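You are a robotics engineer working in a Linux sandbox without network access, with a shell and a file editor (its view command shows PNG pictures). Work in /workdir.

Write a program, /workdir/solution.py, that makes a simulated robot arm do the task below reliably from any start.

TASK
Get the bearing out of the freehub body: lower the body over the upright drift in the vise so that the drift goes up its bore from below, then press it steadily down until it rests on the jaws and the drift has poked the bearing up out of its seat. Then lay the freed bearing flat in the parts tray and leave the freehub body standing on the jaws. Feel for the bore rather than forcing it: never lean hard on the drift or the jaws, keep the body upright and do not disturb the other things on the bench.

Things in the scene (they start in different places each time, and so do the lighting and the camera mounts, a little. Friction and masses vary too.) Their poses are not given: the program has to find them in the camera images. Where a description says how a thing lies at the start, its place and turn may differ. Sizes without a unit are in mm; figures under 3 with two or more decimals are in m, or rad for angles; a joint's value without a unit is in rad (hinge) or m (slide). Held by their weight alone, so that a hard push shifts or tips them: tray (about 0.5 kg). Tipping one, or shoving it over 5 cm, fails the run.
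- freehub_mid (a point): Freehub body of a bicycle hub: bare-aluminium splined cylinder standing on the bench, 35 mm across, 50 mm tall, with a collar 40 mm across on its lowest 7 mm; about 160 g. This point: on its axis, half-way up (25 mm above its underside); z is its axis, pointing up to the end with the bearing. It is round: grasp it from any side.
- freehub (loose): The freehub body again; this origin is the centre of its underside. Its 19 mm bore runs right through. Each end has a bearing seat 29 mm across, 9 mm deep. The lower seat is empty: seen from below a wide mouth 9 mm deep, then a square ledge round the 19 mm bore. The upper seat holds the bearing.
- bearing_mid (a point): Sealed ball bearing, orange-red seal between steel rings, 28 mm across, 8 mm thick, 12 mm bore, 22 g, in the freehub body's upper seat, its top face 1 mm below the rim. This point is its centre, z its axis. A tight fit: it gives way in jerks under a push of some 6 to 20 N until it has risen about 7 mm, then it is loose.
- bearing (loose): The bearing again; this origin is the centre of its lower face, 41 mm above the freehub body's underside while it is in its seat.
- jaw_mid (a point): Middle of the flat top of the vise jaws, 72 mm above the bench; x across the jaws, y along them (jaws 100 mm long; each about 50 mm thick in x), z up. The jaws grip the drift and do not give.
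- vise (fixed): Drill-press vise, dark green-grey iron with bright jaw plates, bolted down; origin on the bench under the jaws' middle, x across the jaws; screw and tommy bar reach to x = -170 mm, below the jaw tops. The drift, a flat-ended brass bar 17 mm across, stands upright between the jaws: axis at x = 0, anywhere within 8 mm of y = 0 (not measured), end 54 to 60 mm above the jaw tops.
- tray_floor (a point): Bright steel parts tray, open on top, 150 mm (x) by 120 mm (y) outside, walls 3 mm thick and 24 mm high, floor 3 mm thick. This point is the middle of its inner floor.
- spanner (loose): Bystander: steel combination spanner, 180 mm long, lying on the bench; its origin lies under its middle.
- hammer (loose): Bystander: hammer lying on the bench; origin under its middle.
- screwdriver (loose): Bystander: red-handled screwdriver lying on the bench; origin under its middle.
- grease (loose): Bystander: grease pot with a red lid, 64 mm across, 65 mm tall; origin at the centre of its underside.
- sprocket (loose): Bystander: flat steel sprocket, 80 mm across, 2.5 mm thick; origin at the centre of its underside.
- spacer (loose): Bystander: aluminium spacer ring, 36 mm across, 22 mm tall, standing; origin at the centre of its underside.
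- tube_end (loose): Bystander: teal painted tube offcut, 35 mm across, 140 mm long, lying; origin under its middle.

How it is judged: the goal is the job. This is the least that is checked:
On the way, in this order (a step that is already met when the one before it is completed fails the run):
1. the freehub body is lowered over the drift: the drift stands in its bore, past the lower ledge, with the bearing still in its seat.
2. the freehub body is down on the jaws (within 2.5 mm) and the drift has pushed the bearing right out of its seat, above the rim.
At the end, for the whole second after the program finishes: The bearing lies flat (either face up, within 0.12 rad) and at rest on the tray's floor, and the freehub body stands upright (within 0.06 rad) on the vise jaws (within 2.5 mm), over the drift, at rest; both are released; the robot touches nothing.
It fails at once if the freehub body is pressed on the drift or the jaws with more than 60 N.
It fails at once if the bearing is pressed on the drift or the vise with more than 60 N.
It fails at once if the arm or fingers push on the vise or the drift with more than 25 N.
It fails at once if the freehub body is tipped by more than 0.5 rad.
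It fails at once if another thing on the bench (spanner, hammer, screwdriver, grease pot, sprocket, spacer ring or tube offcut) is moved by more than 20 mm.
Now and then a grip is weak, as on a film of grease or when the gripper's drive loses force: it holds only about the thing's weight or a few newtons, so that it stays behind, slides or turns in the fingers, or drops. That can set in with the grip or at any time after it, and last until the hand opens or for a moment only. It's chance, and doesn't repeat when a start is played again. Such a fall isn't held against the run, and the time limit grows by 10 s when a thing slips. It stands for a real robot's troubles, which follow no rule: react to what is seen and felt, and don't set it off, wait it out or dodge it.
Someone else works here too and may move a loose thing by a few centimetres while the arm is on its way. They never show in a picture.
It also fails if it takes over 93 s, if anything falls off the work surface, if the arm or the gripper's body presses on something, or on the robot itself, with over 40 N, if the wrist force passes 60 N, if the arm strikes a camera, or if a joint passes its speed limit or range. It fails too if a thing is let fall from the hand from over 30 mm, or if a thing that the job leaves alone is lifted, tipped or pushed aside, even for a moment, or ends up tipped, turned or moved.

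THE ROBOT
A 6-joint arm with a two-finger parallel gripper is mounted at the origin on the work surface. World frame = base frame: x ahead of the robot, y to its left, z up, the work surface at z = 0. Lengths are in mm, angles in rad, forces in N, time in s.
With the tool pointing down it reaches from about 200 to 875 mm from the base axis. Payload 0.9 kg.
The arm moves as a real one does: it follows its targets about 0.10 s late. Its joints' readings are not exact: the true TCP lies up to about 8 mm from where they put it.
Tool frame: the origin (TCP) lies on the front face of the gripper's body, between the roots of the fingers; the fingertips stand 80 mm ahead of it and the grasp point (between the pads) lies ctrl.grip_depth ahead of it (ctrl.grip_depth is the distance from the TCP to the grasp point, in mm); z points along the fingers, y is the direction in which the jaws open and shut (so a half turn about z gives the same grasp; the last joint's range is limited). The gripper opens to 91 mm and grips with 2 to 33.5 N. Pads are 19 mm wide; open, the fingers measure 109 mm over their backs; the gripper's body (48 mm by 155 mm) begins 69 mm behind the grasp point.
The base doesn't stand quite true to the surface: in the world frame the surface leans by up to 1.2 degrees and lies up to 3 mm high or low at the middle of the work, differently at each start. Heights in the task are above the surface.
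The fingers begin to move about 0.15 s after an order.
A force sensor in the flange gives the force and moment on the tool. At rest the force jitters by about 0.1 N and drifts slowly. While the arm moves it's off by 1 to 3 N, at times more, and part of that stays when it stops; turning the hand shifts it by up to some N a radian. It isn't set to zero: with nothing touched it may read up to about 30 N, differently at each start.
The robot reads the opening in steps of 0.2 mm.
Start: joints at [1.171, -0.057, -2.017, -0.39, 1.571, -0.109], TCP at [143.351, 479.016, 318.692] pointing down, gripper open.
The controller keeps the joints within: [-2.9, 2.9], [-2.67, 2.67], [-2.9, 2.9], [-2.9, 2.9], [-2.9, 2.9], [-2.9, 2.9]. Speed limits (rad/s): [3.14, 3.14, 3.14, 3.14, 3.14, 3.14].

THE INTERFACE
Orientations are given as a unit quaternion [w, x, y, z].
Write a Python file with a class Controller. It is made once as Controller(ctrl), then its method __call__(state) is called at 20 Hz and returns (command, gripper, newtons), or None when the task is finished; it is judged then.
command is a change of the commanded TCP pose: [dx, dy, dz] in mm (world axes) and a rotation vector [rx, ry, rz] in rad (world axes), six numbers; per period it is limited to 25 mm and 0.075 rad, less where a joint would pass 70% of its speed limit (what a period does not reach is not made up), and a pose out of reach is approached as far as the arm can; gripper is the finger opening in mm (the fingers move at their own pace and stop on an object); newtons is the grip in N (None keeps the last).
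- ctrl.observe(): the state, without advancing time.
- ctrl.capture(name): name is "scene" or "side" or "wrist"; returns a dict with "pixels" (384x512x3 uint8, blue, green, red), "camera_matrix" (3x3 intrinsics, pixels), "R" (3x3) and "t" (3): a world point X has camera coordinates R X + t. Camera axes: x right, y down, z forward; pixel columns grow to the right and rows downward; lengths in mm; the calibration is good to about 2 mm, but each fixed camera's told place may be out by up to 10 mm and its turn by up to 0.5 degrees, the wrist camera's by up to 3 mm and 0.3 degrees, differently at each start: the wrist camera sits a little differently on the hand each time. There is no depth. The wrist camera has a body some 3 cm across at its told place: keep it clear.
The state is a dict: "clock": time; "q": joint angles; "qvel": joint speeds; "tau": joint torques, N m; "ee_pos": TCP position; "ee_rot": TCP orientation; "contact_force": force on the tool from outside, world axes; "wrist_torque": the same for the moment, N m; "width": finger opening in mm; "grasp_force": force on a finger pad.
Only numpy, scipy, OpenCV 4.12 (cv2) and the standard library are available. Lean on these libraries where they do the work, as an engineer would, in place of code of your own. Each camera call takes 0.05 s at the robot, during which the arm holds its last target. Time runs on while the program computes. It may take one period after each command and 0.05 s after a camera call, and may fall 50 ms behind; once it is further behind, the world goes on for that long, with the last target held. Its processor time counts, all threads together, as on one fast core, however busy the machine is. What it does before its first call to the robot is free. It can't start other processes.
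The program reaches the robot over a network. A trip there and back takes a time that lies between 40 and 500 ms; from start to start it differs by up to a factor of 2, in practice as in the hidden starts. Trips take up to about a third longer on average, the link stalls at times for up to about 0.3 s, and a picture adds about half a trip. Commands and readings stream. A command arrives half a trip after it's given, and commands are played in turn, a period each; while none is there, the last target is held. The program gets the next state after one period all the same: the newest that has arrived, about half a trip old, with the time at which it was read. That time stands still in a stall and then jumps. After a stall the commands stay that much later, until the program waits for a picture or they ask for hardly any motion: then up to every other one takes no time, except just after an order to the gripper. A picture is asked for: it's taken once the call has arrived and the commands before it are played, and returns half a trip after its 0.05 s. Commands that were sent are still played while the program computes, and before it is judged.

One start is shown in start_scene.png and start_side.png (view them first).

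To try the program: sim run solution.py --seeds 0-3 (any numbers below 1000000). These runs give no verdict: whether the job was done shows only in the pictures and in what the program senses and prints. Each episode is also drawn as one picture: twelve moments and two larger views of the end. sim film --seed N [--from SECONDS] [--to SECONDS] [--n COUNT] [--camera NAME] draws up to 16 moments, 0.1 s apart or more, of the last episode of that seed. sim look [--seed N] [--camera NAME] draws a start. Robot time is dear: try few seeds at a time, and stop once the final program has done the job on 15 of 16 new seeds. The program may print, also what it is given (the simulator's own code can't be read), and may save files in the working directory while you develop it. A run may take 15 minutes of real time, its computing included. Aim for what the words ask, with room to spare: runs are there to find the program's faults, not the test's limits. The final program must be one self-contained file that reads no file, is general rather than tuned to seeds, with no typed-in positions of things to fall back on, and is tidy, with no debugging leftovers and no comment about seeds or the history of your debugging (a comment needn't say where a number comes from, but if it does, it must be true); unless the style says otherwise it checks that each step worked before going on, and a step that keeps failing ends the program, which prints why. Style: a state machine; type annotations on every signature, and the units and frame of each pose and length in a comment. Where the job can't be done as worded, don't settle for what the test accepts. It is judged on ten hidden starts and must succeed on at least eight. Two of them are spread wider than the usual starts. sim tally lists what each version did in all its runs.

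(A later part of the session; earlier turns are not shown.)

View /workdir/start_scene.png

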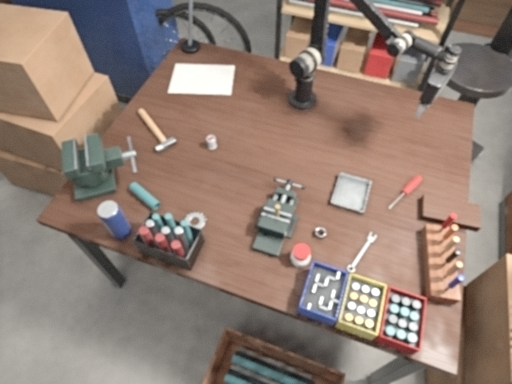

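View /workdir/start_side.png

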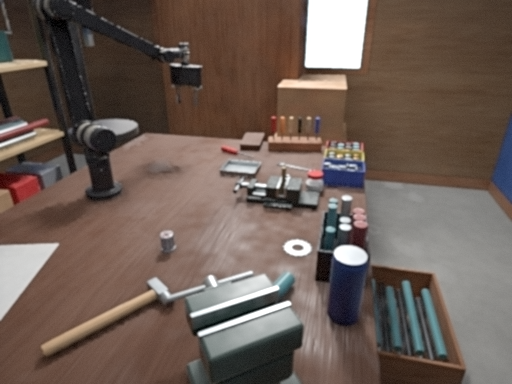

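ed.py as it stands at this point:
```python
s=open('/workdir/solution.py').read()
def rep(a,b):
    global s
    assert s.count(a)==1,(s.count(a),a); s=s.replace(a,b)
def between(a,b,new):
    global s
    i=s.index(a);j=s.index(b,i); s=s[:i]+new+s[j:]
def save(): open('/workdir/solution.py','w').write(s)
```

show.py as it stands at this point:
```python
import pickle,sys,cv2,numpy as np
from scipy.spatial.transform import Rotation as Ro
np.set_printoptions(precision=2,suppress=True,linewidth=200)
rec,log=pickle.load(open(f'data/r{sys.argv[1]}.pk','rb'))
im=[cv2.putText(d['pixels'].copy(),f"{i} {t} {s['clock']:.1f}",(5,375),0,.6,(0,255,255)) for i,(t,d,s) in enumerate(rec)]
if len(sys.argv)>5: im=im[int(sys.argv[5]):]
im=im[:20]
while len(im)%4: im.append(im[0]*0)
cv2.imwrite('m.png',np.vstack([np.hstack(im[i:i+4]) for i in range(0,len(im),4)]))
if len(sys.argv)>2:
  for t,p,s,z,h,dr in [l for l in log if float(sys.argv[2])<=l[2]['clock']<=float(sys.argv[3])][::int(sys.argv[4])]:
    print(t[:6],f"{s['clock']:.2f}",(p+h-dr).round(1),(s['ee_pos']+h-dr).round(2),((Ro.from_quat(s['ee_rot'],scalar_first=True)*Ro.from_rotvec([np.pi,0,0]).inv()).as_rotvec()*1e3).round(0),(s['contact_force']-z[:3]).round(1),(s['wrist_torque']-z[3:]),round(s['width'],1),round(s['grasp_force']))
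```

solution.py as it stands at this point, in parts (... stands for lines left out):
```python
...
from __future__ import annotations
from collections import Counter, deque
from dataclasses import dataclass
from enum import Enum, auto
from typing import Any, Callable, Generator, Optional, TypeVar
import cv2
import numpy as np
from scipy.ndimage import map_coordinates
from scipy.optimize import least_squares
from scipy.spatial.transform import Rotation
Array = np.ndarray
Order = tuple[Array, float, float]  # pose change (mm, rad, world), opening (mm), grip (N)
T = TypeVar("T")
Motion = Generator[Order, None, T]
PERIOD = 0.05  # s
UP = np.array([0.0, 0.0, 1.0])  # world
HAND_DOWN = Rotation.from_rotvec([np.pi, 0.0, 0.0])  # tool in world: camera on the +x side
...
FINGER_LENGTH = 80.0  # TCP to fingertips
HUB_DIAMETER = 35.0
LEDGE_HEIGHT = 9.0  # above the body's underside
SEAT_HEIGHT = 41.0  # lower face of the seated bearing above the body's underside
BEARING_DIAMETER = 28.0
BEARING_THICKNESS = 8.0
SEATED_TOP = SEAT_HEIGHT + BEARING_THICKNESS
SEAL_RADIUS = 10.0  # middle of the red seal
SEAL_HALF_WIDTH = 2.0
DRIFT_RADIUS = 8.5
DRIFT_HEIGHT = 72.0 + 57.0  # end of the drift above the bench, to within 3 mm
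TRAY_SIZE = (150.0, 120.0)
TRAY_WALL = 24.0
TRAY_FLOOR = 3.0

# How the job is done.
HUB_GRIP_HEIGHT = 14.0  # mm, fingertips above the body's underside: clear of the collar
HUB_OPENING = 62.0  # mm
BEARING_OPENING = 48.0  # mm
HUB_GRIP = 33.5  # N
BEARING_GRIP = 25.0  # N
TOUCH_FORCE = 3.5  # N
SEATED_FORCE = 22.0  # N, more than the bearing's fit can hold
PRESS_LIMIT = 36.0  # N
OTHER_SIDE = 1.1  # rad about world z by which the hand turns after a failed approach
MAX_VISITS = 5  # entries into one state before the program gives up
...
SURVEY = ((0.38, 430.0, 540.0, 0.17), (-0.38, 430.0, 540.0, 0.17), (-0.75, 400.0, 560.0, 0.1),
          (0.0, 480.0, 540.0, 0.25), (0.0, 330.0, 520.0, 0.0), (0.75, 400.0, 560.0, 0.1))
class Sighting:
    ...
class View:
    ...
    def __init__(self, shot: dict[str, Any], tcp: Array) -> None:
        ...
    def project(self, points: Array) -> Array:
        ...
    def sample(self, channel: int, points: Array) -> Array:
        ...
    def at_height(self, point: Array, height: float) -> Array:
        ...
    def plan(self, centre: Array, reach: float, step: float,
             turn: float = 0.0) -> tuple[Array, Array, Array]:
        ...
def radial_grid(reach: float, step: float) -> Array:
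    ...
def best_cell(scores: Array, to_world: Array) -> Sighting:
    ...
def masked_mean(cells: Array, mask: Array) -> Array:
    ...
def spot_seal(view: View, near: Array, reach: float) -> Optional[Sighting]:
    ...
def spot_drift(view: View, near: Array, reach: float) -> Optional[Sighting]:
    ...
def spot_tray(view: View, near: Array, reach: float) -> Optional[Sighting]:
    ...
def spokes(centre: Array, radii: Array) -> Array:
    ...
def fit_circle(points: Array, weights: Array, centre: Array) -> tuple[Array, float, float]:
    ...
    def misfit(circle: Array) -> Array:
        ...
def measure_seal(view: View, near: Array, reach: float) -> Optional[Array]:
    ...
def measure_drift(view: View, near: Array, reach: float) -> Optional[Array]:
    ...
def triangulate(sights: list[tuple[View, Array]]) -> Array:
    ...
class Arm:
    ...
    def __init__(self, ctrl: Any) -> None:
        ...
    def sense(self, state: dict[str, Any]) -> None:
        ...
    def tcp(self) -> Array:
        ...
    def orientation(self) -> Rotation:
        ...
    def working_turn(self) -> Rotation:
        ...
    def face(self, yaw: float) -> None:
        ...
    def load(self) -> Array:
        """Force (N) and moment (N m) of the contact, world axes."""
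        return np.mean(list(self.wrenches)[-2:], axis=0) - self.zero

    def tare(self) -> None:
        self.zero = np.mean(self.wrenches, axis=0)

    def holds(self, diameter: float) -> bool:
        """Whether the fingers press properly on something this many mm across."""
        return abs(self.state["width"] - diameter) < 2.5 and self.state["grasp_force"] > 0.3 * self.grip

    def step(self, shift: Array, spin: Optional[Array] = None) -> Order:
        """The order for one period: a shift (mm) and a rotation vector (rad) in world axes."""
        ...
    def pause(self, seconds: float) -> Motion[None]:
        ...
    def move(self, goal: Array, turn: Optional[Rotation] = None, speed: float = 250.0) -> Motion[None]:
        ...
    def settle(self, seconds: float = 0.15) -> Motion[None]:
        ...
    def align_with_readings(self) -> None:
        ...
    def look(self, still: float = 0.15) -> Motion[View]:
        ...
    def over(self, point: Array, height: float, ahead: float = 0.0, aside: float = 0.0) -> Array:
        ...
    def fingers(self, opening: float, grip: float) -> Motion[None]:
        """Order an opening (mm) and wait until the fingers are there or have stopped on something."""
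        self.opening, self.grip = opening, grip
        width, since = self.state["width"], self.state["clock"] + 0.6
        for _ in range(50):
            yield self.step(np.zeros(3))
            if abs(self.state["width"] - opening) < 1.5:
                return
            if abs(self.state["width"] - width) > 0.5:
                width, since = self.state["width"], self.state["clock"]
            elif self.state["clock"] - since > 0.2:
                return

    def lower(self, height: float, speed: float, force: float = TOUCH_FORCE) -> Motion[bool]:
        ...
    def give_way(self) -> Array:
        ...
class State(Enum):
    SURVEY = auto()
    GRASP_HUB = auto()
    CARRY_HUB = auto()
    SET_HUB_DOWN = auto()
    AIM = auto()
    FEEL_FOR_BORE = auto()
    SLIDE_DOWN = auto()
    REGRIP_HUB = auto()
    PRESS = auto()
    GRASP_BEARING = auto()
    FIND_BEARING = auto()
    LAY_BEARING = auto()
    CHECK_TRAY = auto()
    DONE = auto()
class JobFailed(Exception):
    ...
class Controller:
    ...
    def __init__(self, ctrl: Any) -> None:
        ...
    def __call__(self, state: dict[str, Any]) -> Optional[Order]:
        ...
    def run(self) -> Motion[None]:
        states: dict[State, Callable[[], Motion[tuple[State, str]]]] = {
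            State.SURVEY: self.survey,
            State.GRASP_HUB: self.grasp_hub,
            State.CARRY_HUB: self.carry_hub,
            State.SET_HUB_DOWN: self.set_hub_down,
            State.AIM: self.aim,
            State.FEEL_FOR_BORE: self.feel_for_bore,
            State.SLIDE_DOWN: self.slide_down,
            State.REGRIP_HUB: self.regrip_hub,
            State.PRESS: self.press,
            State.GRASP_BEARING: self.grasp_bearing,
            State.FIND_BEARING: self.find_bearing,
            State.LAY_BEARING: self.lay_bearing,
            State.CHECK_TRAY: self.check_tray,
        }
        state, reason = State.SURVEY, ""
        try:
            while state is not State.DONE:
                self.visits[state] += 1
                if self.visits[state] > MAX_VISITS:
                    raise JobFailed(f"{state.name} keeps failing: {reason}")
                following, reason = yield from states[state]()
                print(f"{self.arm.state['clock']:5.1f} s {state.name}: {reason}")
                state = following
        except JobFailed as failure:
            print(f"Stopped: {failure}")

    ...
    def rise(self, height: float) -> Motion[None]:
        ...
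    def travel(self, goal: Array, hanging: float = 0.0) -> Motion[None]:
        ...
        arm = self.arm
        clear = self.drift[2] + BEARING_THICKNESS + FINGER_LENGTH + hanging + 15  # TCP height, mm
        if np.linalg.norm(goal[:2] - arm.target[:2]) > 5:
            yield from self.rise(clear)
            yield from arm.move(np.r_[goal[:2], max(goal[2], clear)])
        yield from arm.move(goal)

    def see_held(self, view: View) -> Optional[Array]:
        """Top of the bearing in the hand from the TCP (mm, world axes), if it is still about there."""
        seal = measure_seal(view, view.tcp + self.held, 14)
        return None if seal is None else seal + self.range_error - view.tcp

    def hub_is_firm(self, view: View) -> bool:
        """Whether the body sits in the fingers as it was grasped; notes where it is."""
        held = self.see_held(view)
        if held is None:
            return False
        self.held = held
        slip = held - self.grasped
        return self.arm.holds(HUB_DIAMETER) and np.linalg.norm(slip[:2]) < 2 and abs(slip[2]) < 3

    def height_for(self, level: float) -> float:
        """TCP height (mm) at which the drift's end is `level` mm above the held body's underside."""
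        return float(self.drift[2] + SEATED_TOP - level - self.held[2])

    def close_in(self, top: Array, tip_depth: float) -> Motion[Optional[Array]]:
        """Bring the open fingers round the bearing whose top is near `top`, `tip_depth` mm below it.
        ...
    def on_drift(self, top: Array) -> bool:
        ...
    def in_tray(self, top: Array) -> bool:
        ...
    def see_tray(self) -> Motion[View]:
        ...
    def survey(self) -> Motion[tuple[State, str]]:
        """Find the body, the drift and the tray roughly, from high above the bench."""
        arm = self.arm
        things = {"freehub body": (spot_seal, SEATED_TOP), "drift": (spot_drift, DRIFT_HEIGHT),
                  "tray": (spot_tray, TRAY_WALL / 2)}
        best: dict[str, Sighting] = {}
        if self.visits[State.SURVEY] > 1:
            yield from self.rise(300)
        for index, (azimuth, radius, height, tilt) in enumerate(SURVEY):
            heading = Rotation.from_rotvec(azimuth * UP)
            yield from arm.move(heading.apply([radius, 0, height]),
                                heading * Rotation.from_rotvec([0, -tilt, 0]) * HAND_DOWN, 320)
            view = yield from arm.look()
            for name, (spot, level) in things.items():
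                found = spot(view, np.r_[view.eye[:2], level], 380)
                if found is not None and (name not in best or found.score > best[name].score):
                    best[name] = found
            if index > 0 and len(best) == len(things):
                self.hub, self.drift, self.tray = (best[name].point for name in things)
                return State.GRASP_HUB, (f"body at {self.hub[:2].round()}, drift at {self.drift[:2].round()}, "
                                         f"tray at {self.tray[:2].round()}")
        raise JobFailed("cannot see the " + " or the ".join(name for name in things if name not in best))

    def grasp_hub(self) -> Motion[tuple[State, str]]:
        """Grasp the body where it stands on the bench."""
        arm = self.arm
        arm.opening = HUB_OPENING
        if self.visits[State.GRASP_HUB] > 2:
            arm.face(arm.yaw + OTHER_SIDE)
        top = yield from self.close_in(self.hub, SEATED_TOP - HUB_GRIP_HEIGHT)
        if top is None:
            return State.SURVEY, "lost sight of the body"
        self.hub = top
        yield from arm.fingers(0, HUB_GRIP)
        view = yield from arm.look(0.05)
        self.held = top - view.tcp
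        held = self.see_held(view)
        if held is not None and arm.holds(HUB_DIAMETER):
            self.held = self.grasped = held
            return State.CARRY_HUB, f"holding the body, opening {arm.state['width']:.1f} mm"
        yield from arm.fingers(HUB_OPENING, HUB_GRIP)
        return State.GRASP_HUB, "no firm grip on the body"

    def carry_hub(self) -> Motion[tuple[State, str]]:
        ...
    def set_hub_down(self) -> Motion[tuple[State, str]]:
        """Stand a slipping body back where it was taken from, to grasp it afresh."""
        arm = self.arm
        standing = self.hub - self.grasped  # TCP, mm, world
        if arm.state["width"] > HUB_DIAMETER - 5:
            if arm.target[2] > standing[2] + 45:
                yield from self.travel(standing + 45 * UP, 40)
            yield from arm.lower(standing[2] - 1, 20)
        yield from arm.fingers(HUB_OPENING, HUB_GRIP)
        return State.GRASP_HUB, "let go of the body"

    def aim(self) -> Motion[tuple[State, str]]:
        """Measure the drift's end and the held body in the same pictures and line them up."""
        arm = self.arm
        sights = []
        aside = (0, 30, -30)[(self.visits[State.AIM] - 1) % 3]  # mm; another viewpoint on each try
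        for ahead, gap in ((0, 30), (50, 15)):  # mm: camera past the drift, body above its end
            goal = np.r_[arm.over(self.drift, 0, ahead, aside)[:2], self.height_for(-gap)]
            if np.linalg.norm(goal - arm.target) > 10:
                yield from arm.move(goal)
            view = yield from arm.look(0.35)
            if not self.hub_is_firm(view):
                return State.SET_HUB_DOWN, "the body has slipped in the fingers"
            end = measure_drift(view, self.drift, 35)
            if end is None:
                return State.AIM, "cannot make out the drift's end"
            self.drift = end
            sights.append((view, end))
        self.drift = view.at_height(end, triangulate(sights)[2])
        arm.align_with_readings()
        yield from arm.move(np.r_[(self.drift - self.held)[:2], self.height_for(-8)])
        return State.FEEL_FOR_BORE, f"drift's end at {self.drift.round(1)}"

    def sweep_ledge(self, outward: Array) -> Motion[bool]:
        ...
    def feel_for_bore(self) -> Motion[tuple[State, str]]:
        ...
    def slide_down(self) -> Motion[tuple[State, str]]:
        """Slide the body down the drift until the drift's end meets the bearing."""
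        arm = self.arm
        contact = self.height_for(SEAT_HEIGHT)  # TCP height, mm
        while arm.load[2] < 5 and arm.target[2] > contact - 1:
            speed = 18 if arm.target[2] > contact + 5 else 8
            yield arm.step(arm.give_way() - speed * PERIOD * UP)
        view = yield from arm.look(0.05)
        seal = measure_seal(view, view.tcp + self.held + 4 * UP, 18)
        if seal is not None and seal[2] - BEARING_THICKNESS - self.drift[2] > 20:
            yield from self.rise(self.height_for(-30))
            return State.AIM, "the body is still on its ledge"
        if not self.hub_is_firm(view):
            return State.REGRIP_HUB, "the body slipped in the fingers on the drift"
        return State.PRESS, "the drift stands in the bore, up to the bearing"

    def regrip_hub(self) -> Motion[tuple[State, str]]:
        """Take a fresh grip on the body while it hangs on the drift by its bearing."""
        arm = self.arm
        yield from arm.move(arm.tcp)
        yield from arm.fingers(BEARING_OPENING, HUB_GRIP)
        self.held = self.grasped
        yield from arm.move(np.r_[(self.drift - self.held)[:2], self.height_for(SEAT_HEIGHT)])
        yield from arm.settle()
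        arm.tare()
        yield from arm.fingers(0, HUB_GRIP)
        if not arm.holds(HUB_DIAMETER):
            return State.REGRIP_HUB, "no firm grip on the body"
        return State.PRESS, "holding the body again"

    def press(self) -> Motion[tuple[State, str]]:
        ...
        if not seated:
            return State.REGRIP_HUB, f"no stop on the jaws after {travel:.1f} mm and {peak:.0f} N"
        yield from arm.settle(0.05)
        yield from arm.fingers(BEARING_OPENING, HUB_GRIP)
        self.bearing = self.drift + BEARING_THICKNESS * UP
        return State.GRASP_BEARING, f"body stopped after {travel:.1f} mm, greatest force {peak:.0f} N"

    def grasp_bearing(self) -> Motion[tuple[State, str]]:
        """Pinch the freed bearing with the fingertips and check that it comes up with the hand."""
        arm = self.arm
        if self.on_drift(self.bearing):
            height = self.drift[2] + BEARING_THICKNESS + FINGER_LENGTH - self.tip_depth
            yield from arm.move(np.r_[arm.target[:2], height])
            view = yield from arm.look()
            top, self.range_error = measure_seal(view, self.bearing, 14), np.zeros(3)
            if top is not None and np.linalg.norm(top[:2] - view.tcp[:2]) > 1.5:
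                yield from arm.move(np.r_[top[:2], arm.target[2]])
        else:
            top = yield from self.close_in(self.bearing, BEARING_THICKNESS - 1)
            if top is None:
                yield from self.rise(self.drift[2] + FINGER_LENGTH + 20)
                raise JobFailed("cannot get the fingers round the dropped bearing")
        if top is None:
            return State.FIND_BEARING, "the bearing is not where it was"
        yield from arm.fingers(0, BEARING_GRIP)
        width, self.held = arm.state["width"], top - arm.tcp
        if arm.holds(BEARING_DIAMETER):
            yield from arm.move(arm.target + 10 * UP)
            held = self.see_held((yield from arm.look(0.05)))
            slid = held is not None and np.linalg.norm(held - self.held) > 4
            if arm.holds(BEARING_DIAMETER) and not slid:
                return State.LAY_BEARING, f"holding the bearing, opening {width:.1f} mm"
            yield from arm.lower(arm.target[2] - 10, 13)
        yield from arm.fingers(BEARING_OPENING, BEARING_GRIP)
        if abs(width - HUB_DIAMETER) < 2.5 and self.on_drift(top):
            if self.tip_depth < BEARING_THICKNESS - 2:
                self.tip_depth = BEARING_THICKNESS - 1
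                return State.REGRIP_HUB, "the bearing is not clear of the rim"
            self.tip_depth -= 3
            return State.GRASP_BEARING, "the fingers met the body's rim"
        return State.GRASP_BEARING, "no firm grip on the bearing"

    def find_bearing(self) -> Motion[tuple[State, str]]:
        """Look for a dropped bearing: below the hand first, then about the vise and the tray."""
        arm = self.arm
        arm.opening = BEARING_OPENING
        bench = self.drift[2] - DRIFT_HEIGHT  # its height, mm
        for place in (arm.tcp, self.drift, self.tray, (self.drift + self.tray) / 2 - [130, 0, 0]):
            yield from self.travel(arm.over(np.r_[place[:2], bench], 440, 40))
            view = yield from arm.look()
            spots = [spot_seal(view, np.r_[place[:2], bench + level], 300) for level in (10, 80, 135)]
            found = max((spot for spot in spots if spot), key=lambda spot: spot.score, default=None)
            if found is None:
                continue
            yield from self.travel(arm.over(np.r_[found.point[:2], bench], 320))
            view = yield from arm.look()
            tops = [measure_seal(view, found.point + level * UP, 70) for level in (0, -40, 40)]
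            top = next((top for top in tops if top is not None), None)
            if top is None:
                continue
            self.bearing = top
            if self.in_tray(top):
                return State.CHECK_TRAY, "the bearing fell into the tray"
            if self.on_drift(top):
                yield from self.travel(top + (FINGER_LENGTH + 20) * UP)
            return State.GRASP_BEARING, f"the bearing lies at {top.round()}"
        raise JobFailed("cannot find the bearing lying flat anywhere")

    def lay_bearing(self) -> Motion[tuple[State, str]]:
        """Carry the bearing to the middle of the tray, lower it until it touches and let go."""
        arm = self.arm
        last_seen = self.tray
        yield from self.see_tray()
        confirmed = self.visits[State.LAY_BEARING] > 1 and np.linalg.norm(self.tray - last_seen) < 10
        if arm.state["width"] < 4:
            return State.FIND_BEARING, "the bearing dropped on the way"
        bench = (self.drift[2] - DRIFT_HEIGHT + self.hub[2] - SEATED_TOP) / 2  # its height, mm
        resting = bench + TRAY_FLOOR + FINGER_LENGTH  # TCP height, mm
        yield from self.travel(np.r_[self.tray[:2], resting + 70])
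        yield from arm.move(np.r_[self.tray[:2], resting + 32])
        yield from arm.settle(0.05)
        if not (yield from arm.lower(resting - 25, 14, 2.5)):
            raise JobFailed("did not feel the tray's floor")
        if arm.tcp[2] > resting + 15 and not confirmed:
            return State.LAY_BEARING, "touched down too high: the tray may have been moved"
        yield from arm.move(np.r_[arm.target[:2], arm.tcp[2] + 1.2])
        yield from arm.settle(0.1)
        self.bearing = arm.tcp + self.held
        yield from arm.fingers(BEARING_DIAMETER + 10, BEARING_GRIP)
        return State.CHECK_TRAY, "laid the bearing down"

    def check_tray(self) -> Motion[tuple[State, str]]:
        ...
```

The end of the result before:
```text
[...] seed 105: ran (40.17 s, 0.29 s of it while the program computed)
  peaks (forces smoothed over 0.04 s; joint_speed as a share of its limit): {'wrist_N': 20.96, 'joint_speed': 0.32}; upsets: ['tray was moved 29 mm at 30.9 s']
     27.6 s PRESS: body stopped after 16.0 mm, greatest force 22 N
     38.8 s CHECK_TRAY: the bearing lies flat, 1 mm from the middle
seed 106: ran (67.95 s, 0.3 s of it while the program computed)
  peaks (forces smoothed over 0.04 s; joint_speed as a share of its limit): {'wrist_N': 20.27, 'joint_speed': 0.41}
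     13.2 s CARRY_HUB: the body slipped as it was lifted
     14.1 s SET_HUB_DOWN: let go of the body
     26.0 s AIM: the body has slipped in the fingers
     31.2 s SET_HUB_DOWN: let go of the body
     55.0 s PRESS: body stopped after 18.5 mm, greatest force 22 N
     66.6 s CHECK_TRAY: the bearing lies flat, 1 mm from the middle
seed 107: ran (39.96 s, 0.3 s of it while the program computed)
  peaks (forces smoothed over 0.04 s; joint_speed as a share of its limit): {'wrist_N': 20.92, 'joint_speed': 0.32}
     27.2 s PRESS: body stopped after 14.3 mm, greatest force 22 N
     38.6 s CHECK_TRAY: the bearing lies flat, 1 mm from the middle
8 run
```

```bash
cd /workdir; sim film --seed 100 --from 29 --to 35 --n 16 --camera wrist; sim film --seed 106 --from 11.5 --to 31 --n 16 --camera wrist; grep -A22 "seed 106: ran" o3.txt; grep -A16 "seed 100: ran" o3.txt
```

```text
picture: /workdir/pics/part_1_100.png
picture: /workdir/pics/part_2_106.png
seed 106: ran (67.95 s, 0.3 s of it while the program computed)
  peaks (forces smoothed over 0.04 s; joint_speed as a share of its limit): {'wrist_N': 20.27, 'joint_speed': 0.41}
  printed:
      5.1 s SURVEY: body at [ 507. -256.], drift at [547.   8.], tray at [361. 302.]
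     12.5 s GRASP_HUB: holding the body, opening 34.5 mm
     13.2 s CARRY_HUB: the body slipped as it was lifted
     14.1 s SET_HUB_DOWN: let go of the body
     21.8 s GRASP_HUB: holding the body, opening 34.3 mm
     24.7 s CARRY_HUB: at the vise
     26.0 s AIM: the body has slipped in the fingers
     31.2 s SET_HUB_DOWN: let go of the body
     39.0 s GRASP_HUB: holding the body, opening 35.4 mm
     41.7 s CARRY_HUB: at the vise
     45.3 s AIM: drift's end at [546.7   8.5 136.2]
     47.9 s FEEL_FOR_BORE: the drift went straight into the bore in lane 0.0 mm
     49.9 s SLIDE_DOWN: the drift stands in the bore, up to the bearing
     55.0 s PRESS: body stopped after 18.5 mm, greatest force 22 N
     57.3 s GRASP_BEARING: holding the bearing, opening 27.1 mm
     64.5 s LAY_BEARING: laid the bearing down
     66.6 s CHECK_TRAY: the bearing lies flat, 1 mm from the middle
seed 107: ran (39.96 s, 0.3 s of it while the program computed)
  peaks (forces smoothed over 0.04 s; joint_speed as a share of its limit): {'wrist_N': 20.92, 'joint_speed': 0.32}
  printed:
seed 100: ran (57.88 s, 0.36 s of it while the program computed)
  peaks (forces smoothed over 0.04 s; joint_speed as a share of its limit): {'wrist_N': 22.47, 'joint_speed': 0.32}
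  printed:
      4.5 s SURVEY: body at [ 556. -301.], drift at [547. -77.], tray at [446. 376.]
     11.8 s GRASP_HUB: holding the body, opening 35.0 mm
     14.7 s CARRY_HUB: at the vise
     17.7 s AIM: drift's end at [547.6 -79.  134.9]
     20.7 s FEEL_FOR_BORE: the drift went straight into the bore in lane 0.0 mm
     22.8 s SLIDE_DOWN: the drift stands in the bore, up to the bearing
     28.0 s PRESS: body stopped after 17.4 mm, greatest force 22 N
     31.7 s GRASP_BEARING: no firm grip on the bearing
     34.5 s GRASP_BEARING: no firm grip on the bearing
     35.3 s GRASP_BEARING: the bearing is not where it was
     39.2 s FIND_BEARING: the bearing lies at [ 496. -213.   11.]
     45.8 s GRASP_BEARING: holding the bearing, opening 26.9 mm
     54.6 s LAY_BEARING: laid the bearing down
     56.5 s CHECK_TRAY: the bearing lies flat, 1 mm from the middle
```

View /workdir/pics/part_1_100.png

View /workdir/pics/part_2_106.png

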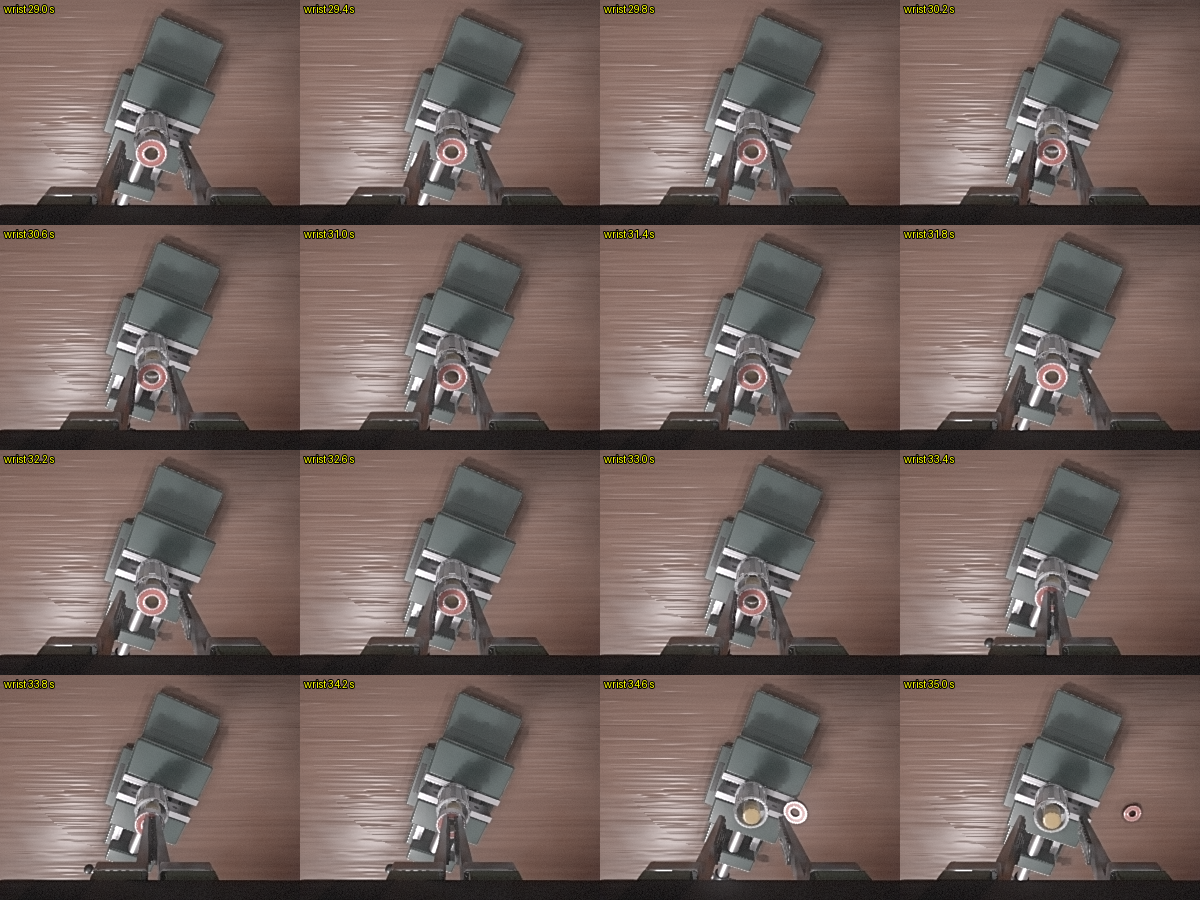

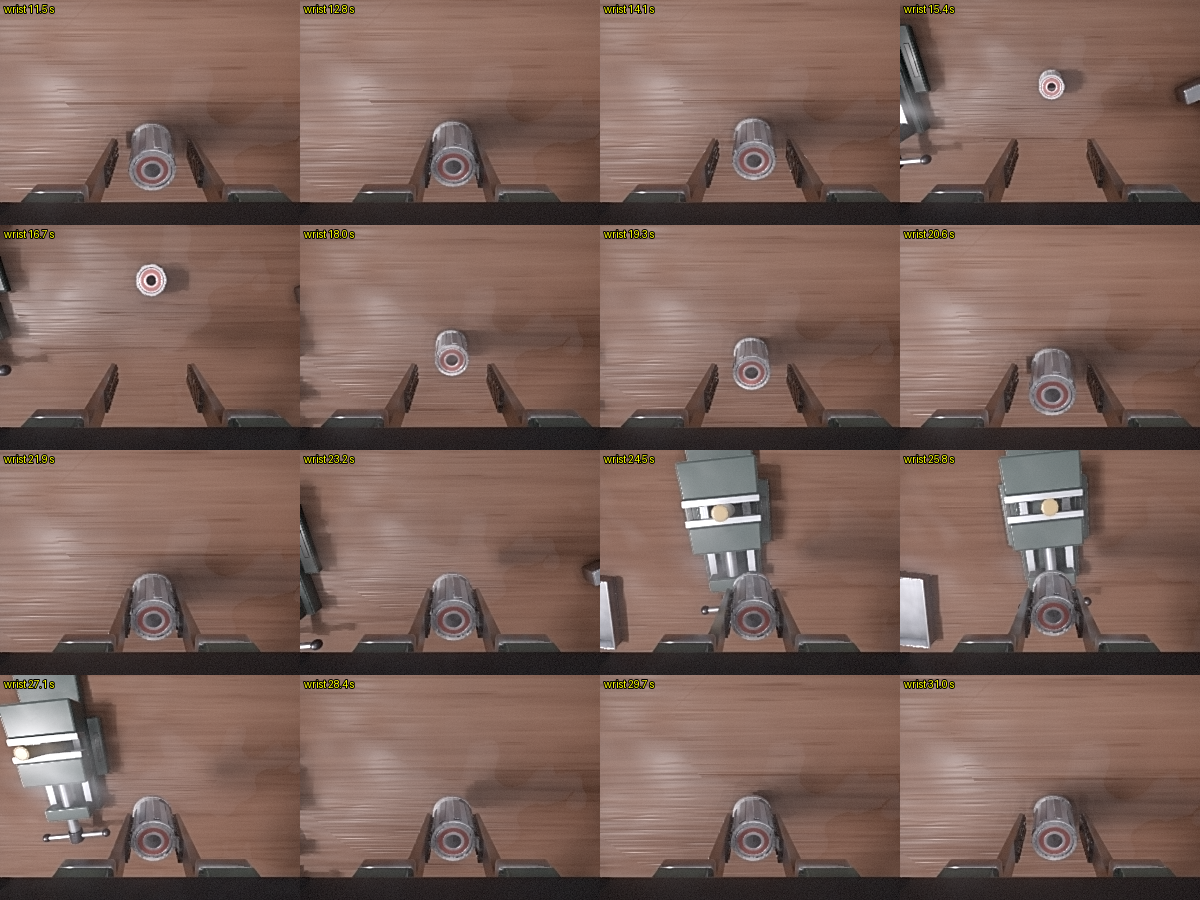

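```bash
cd /workdir; python3 - <<'E'
from ed import *
between("    def hub_is_firm","    def height_for",'''    def hub_is_firm(self, view: View, sag: float = 2.5) -> bool:
        """Whether the body is gripped upright, at most `sag` mm from where last seen; notes where it is."""
        held = self.see_held(view)
        if held is None:
            return False
        slip, self.held = held - self.held, held
        return self.arm.holds(HUB_DIAMETER) and np.linalg.norm(slip[:2]) < 2 and abs(slip[2]) < sag

    def release_bearing(self, opening: float) -> Motion[None]:
        """Open to `opening` mm; shut, empty fingers may stand on the bearing, so they are lifted first."""
        arm = self.arm
        if not arm.spans(BEARING_THICKNESS / 2):
            yield from self.rise(arm.tcp[2] + 6)
            yield from arm.settle(0.05)
        yield from arm.fingers(opening, BEARING_GRIP)

''')
rep('''    def holds(self''','''    def spans(self, size: float) -> bool:
        """Whether the fingers are at least this many mm apart."""
        return self.state["width"] >= size

    def holds(self''')
rep('''if arm.state["width"] > HUB_DIAMETER - 5:''','''if arm.spans(HUB_DIAMETER - 5):''')
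rep('''if arm.state["width"] < 4:''','''if not arm.spans(BEARING_THICKNESS / 2):''')
rep('''            if not self.hub_is_firm(view):
                return State.SET_HUB_DOWN, "the body has''','''            # A short slide on the way here does no harm, provided that it has stopped.
            if not self.hub_is_firm(view, 2.0 if sights else 9.0):
                return State.SET_HUB_DOWN, "the body has''')
rep('''            yield from arm.lower(arm.target[2] - 10, 13)
        yield from arm.fingers(BEARING_OPENING, BEARING_GRIP)
''','''            if arm.spans(BEARING_DIAMETER - 3):
                yield from arm.lower(arm.target[2] - 10, 13)
        yield from self.release_bearing(BEARING_OPENING)
''')
rep("yield from arm.fingers(BEARING_DIAMETER + 10, BEARING_GRIP)","yield from self.release_bearing(BEARING_DIAMETER + 10)")
save()
E
cat > fault.py <<'E'
FAULT={42250:dict(grip=[('carry_hub',2.2,2.2+.06,36,None),('grasp_bearing',1.75,2.05,31,None)]),
44053:dict(grip=[('grasp_bearing',1.9,2.2,31,None),('lay_bearing',4.3,4.6,32,None)])}
E
cat solution.py tail.py fault.py > inj.py; for s in 10 12; do sim run inj.py --seeds $s; done
```

```text
seed 10: ran (40.89 s, 0.51 s of it while the program computed)
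  peaks (forces smoothed over 0.04 s; joint_speed as a share of its limit): {'wrist_N': 22.68, 'joint_speed': 0.32}
  printed:
    id 42250
      4.7 s SURVEY: body at [ 436. -206.], drift at [431.  68.], tray at [406. 361.]
     12.2 s GRASP_HUB: holding the body, opening 34.9 mm
     15.1 s CARRY_HUB: at the vise
     18.5 s AIM: drift's end at [431.3  70.1 133.9]
     21.3 s FEEL_FOR_BORE: the drift went straight into the bore in lane 0.0 mm
     23.4 s SLIDE_DOWN: the drift stands in the bore, up to the bearing
     27.3 s PRESS: body stopped after 14.4 mm, greatest force 22 N
     30.3 s GRASP_BEARING: no firm grip on the bearing
     31.0 s GRASP_BEARING: the bearing is not where it was
    Stopped: cannot find the bearing lying flat anywhere
seed 10 drawn, picture: /workdir/pics/film_40_10.png
1 run
seed 12: ran (43.91 s, 0.37 s of it while the program computed)
  peaks (forces smoothed over 0.04 s; joint_speed as a share of its limit): {'wrist_N': 19.85, 'joint_speed': 0.33}
  printed:
    id 44053
      4.4 s SURVEY: body at [ 428. -228.], drift at [642. -19.], tray at [621. 178.]
     11.6 s GRASP_HUB: holding the body, opening 34.5 mm
     14.3 s CARRY_HUB: at the vise
     17.4 s AIM: drift's end at [638.8 -19.8 137.4]
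     19.9 s FEEL_FOR_BORE: the drift went straight into the bore in lane 0.0 mm
     22.0 s SLIDE_DOWN: the drift stands in the bore, up to the bearing
     27.1 s PRESS: body stopped after 15.9 mm, greatest force 22 N
     31.3 s GRASP_BEARING: no firm grip on the bearing
     33.7 s GRASP_BEARING: holding the bearing, opening 26.9 mm
     40.7 s LAY_BEARING: laid the bearing down
     42.5 s CHECK_TRAY: the bearing lies flat, 8 mm from the middle
seed 12 drawn, picture: /workdir/pics/film_41_12.png
1 run
```

```bash
cd /workdir; sim film --seed 10 --from 28.8 --to 30.9 --n 16 --camera wrist; python3 show.py 42250 28.5 30.5 2 10 | cut -c1-16,38-150
```

View /workdir/m.png

View /workdir/pics/part_3_10.png

```text
picture: /workdir/pics/part_3_10.png
grasp_ 28.52 [-1 1.3  35.12] [ 1. -2. -0.] [1.3 0.3 1.8] [0.01 0.01 0.01] 48.0 0
grasp_ 28.62 [-1 1.54 34.91] [ 1. -2. -0.] [0.9 0.5 1.4] [0.02 0.01 0.01] 45.5 0
grasp_ 28.72 [-1 1.61 34.55] [ 1. -1. -0.] [0.9 0.6 0.8] [ 0.01 -0.01  0.01] 33.1 0
grasp_ 28.82 [-1 1.56 34.46] [-0. -1. -0.] [0.9 0.4 2.1] [ 0.01 -0.    0.02] 27.1 25
grasp_ 28.92 [-1 1.58 34.46] [-0. -1. -0.] [1.  0.6 2.1] [ 0.   -0.03  0.02] 27.1 25
grasp_ 29.02 [-1 1.6  34.45] [-0. -1. -0.] [0.8 0.4 2.2] [ 0.01 -0.04 -0.01] 27.1 25
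grasp_ 29.12 [-1 0.56  7.82] [-0. -1. -0.] [0.9 0.  2.2] [-0.01 -0.04  0.01] 27.1 25
grasp_ 29.22 [-1 0.63  8.15] [ 0.  2. -0.] [ 1.  -0.6  1.3] [0.01 0.01 0.05] 27.1 25
grasp_ 29.32 [-1 0.63 11.93] [ 0.  4. -0.] [-0.   0.1  1. ] [ 0.02 -0.01  0.03] 29.0 0
grasp_ 29.42 [-1 0.66 16.08] [ 0.  1. -0.] [0.8 0.5 2.4] [-0.01 -0.01  0.03] 30.8 0
grasp_ 29.52 [-1 0.65 16.86] [ 0.  1. -0.] [1.  0.6 1.7] [-0.   -0.02 -0.  ] 31.0 0
grasp_ 29.76 [-1 0.73 18.12] [ 0. -2.  0.] [0.5 0.2 2.4] [ 0.06 -0.04  0.01] 10.1 1
grasp_ 29.86 [-1 0.73 18.15] [ 0. -2.  0.] [0.5 0.6 2.4] [ 0.08 -0.03  0.02] 1.4 1
grasp_ 29.96 [-1 0.72 18.11] [ 0. -2.  0.] [ 0.2 -0.1  2.1] [ 0.01 -0.02  0.02] 9.2 1
grasp_ 30.06 [-1 0.39 18.06] [-2. -2.  0.] [ 0.7 -0.2  1.6] [-0.   -0.02  0.01] 23.4 0
grasp_ 30.16 [-1 0.67 18.02] [-0. -1.  0.] [0.7 0.  1.2] [ 0.   -0.    0.02] 38.1 0
grasp_ 30.26 [-1 0.71 18.04] [ 0. -1.  0.] [ 0.9 -0.5  1.4] [0.   0.   0.02] 46.7 0
grasp_ 30.36 [-1 0.73 18.04] [ 0. -1.  0.] [ 1.2 -0.3  1.9] [-0.01  0.01  0.03] 47.8 0
grasp_ 30.46 [-1 0.75 17.06] [ 0. -3.  0.] [1.4 0.1 2.5] [ 0.   -0.01  0.02] 48.0 0
```

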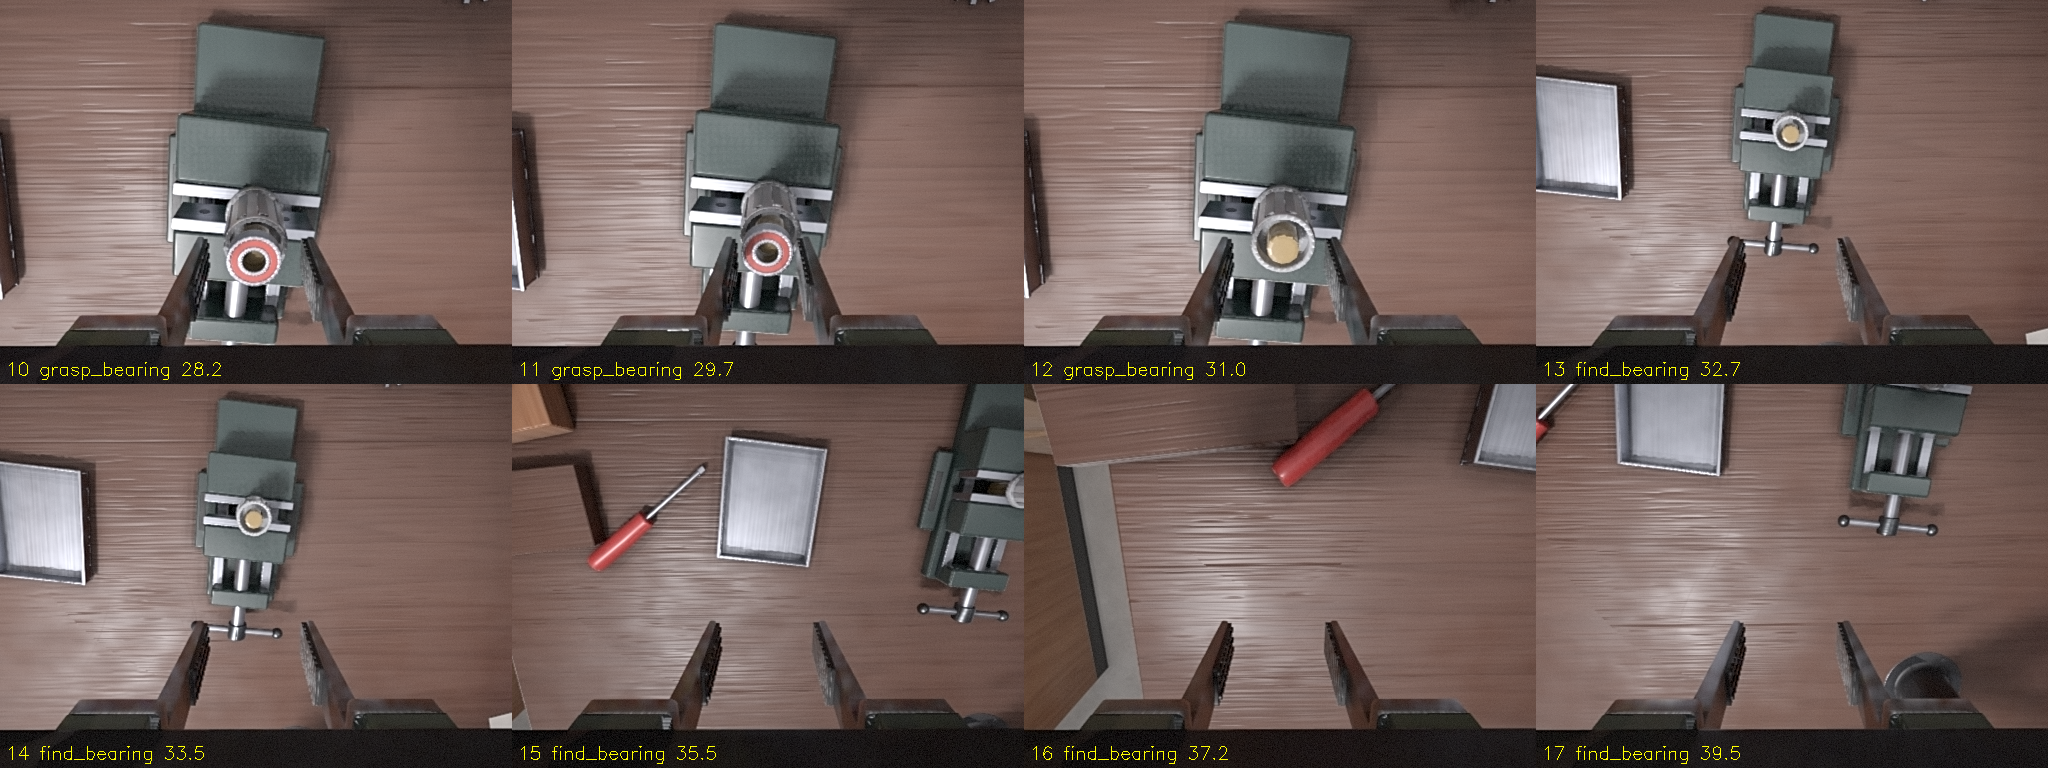

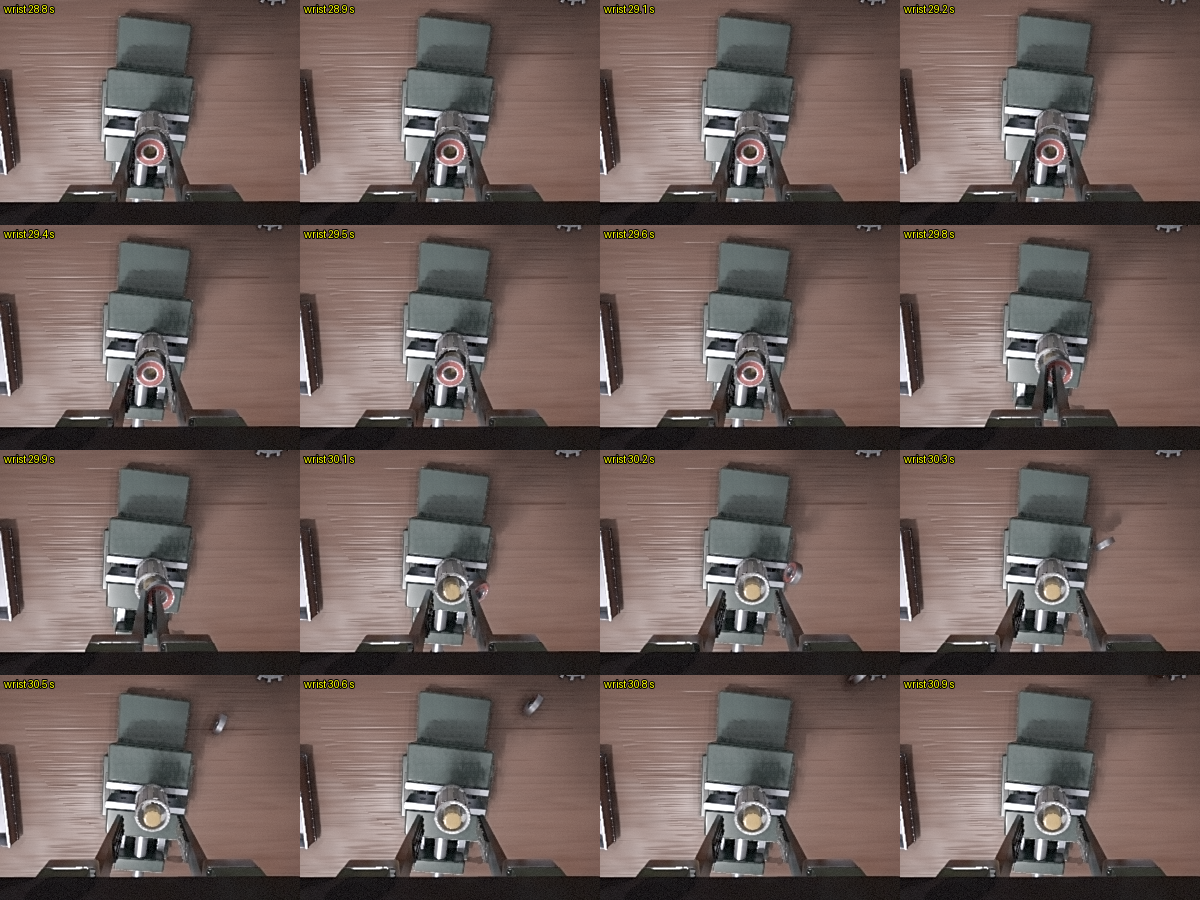

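```bash
cd /workdir; python3 - <<'E'
from ed import *
import ed
rep("HUB_GRIP = 33.5","SQUEEZE = 4.5  # mm ordered below a thing's size: if it slips out, the fingers do not snap shut\nHUB_GRIP = 33.5")
ed.s=ed.s.replace("arm.fingers(0, HUB_GRIP)","arm.fingers(HUB_DIAMETER - SQUEEZE, HUB_GRIP)").replace("arm.fingers(0, BEARING_GRIP)","arm.fingers(BEARING_DIAMETER - SQUEEZE, BEARING_GRIP)")
between("    def spans(","    def holds(",'''    @property
    def empty(self) -> bool:
        """Whether the fingers have closed all the way that was ordered, with nothing between them."""
        return self.state["width"] < self.opening + 1.0

''')
rep("if not arm.spans(BEARING_THICKNESS / 2):\n            yield","if arm.empty:\n            yield")
rep("if not arm.spans(BEARING_THICKNESS / 2):\n            return","if arm.empty:\n            return")
rep("if arm.spans(HUB_DIAMETER - 5):","if not arm.empty:")
rep("if arm.spans(BEARING_DIAMETER - 3):","if not arm.empty:")
rep("shut, empty fingers may","empty fingers may")
rep('''            if abs(self.state["width"] - opening) < 1.5:''','''            if abs(self.state["width"] - opening) < 1.0:''')
rep("arm.target + 10 * UP","arm.target + 13 * UP")
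rep("arm.target[2] - 10, 13","arm.target[2] - 13, 13")
between('''        if self.visits[State.SURVEY] > 1:''','''            for name, (spot, level)''','''        for index, pose in enumerate(SURVEY):
            view = yield from self.look_from_high(*pose)
''')
rep('''rough'''+'''ly, from high above the bench."""
        arm = self.arm
''','''roughly, from high above the bench."""
''')
rep('''    def see_held(''','''    def look_from_high(self, azimuth: float, radius: float, height: float, tilt: float) -> Motion[View]:
        """Take a picture from one of the SURVEY poses."""
        heading = Rotation.from_rotvec(azimuth * UP)
        yield from self.rise(280)
        yield from self.arm.move(heading.apply([radius, 0, height]),
                                 heading * Rotation.from_rotvec([0, -tilt, 0]) * HAND_DOWN, 320)
        return (yield from self.arm.look())

    def see_held(''')
between('''        """Look for a dropped bearing''','''            found = max(''','''        """Look for a dropped bearing: below the hand first, then all over the bench."""
        arm = self.arm
        yield from self.release_bearing(BEARING_OPENING)
        bench = self.drift[2] - DRIFT_HEIGHT  # its height, mm
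        for pose in (None, *SURVEY):
            if pose is None:
                yield from self.travel(arm.over(np.r_[arm.target[:2], bench], 440, 40))
                view = yield from arm.look()
            else:
                view = yield from self.look_from_high(*pose)
            spots = [spot_seal(view, np.r_[view.eye[:2], bench + level], 380) for level in (10, 80, 135)]
''')
save()
E
for s in 10 12; do cat solution.py tail.py fault.py > inj.py; sim run inj.py --seeds $s; done; python3 show.py 42250 11 32 12 | cut -c1-16,90-150
```

```text
seed 10: ran (42.98 s, 0.34 s of it while the program computed)
  peaks (forces smoothed over 0.04 s; joint_speed as a share of its limit): {'wrist_N': 22.66, 'joint_speed': 0.32}
  printed:
    id 42250
      4.7 s SURVEY: body at [ 436. -206.], drift at [431.  68.], tray at [406. 361.]
     12.2 s GRASP_HUB: holding the body, opening 34.9 mm
     15.1 s CARRY_HUB: at the vise
     18.6 s AIM: drift's end at [431.3  70.1 133.9]
     21.4 s FEEL_FOR_BORE: the drift went straight into the bore in lane 0.0 mm
     23.4 s SLIDE_DOWN: the drift stands in the bore, up to the bearing
     27.2 s PRESS: body stopped after 14.3 mm, greatest force 23 N
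     30.6 s GRASP_BEARING: no firm grip on the bearing
     33.0 s GRASP_BEARING: holding the bearing, opening 27.1 mm
     39.7 s LAY_BEARING: laid the bearing down
     41.6 s CHECK_TRAY: the bearing lies flat, 2 mm from the middle
seed 10 drawn, picture: /workdir/pics/film_42_10.png
1 run
seed 12: ran (44.5 s, 0.36 s of it while the program computed)
  peaks (forces smoothed over 0.04 s; joint_speed as a share of its limit): {'wrist_N': 20.52, 'joint_speed': 0.33}
  printed:
    id 44053
      4.4 s SURVEY: body at [ 428. -228.], drift at [639. -19.], tray at [621. 178.]
     11.6 s GRASP_HUB: holding the body, opening 34.5 mm
     14.3 s CARRY_HUB: at the vise
     17.5 s AIM: drift's end at [638.8 -19.8 137.2]
     20.0 s FEEL_FOR_BORE: the drift went straight into the bore in lane 0.0 mm
     22.1 s SLIDE_DOWN: the drift stands in the bore, up to the bearing
     27.4 s PRESS: body stopped after 15.8 mm, greatest force 22 N
     31.9 s GRASP_BEARING: no firm grip on the bearing
     34.4 s GRASP_BEARING: holding the bearing, opening 26.9 mm
     41.2 s LAY_BEARING: laid the bearing down
     43.1 s CHECK_TRAY: the bearing lies flat, 7 mm from the middle
seed 12 drawn, picture: /workdir/pics/film_43_12.png
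1 run
grasp_ 11.02 [   [-0.01  0.03  0.  ] 61.9 0
grasp_ 11.75 [  .4] [-0.02  0.02 -0.01] 39.8 0
carry_ 12.48 [  .5] [ 0.01 -0.01 -0.01] 34.9 33
carry_ 13.22 [  .1] [ 0. -0.  0.] 34.9 33
carry_ 13.82 [  .3] [0.   0.02 0.01] 34.9 33
carry_ 14.42 [ -.1] [-0.02 -0.03 -0.01] 34.9 33
carry_ 15.02 [-7.11 0.04 0.01] 34.9 34
aim 15.62 [-79.5 0.   0.02] 34.9 33
aim 16.22 [-79.5 0.   0.01] 34.9 33
aim 16.96 [-29.51 -0.05  0.01] 34.9 34
aim 17.56 [-29.50.01  0.02] 34.9 34
aim 18.30 [-20.5 0.06 0.  ] 34.9 33
feel_f 18.90 [ 0  -0.02] 34.9 33
feel_f 19.50 [ 0   0.01] 34.9 33
feel_f 20.10 [ 00.03  0.01] 34.9 34
feel_f 20.70 [ 00.02  0.01] 34.9 34
feel_f 21.30 [ 00.  ] 34.9 34
slide_ 21.90 [ 00.02  0.04] 34.9 34
slide_ 22.50 [ 00.03  0.03] 34.9 33
slide_ 23.10 [0.1 -0.  ] 34.9 34
press 23.84 [-0..12  0.03] 34.9 33
press 24.44 [ 0.  0.01] 34.9 33
press 25.04 [ 0..03  0.04] 34.9 33
press 25.64 [ 0.1 0.04] 34.9 33
press 26.24 [ -1  1.79  0.02] 34.9 34
press 26.84 [ 0.  0.01] 34.9 34
grasp_ 27.44 [ 0   0.01] 48.0 0
grasp_ 28.04 [ 01  0.02] 48.0 0
grasp_ 28.78 [-12  0.01] 27.1 25
grasp_ 29.38 [-1  -0.01] 30.8 0
grasp_ 30.12 [-1   0.02] 23.5 0
grasp_ 30.73 [-101 0.02] 48.0 0
grasp_ 31.32 [-101 0.03] 48.0 0
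```

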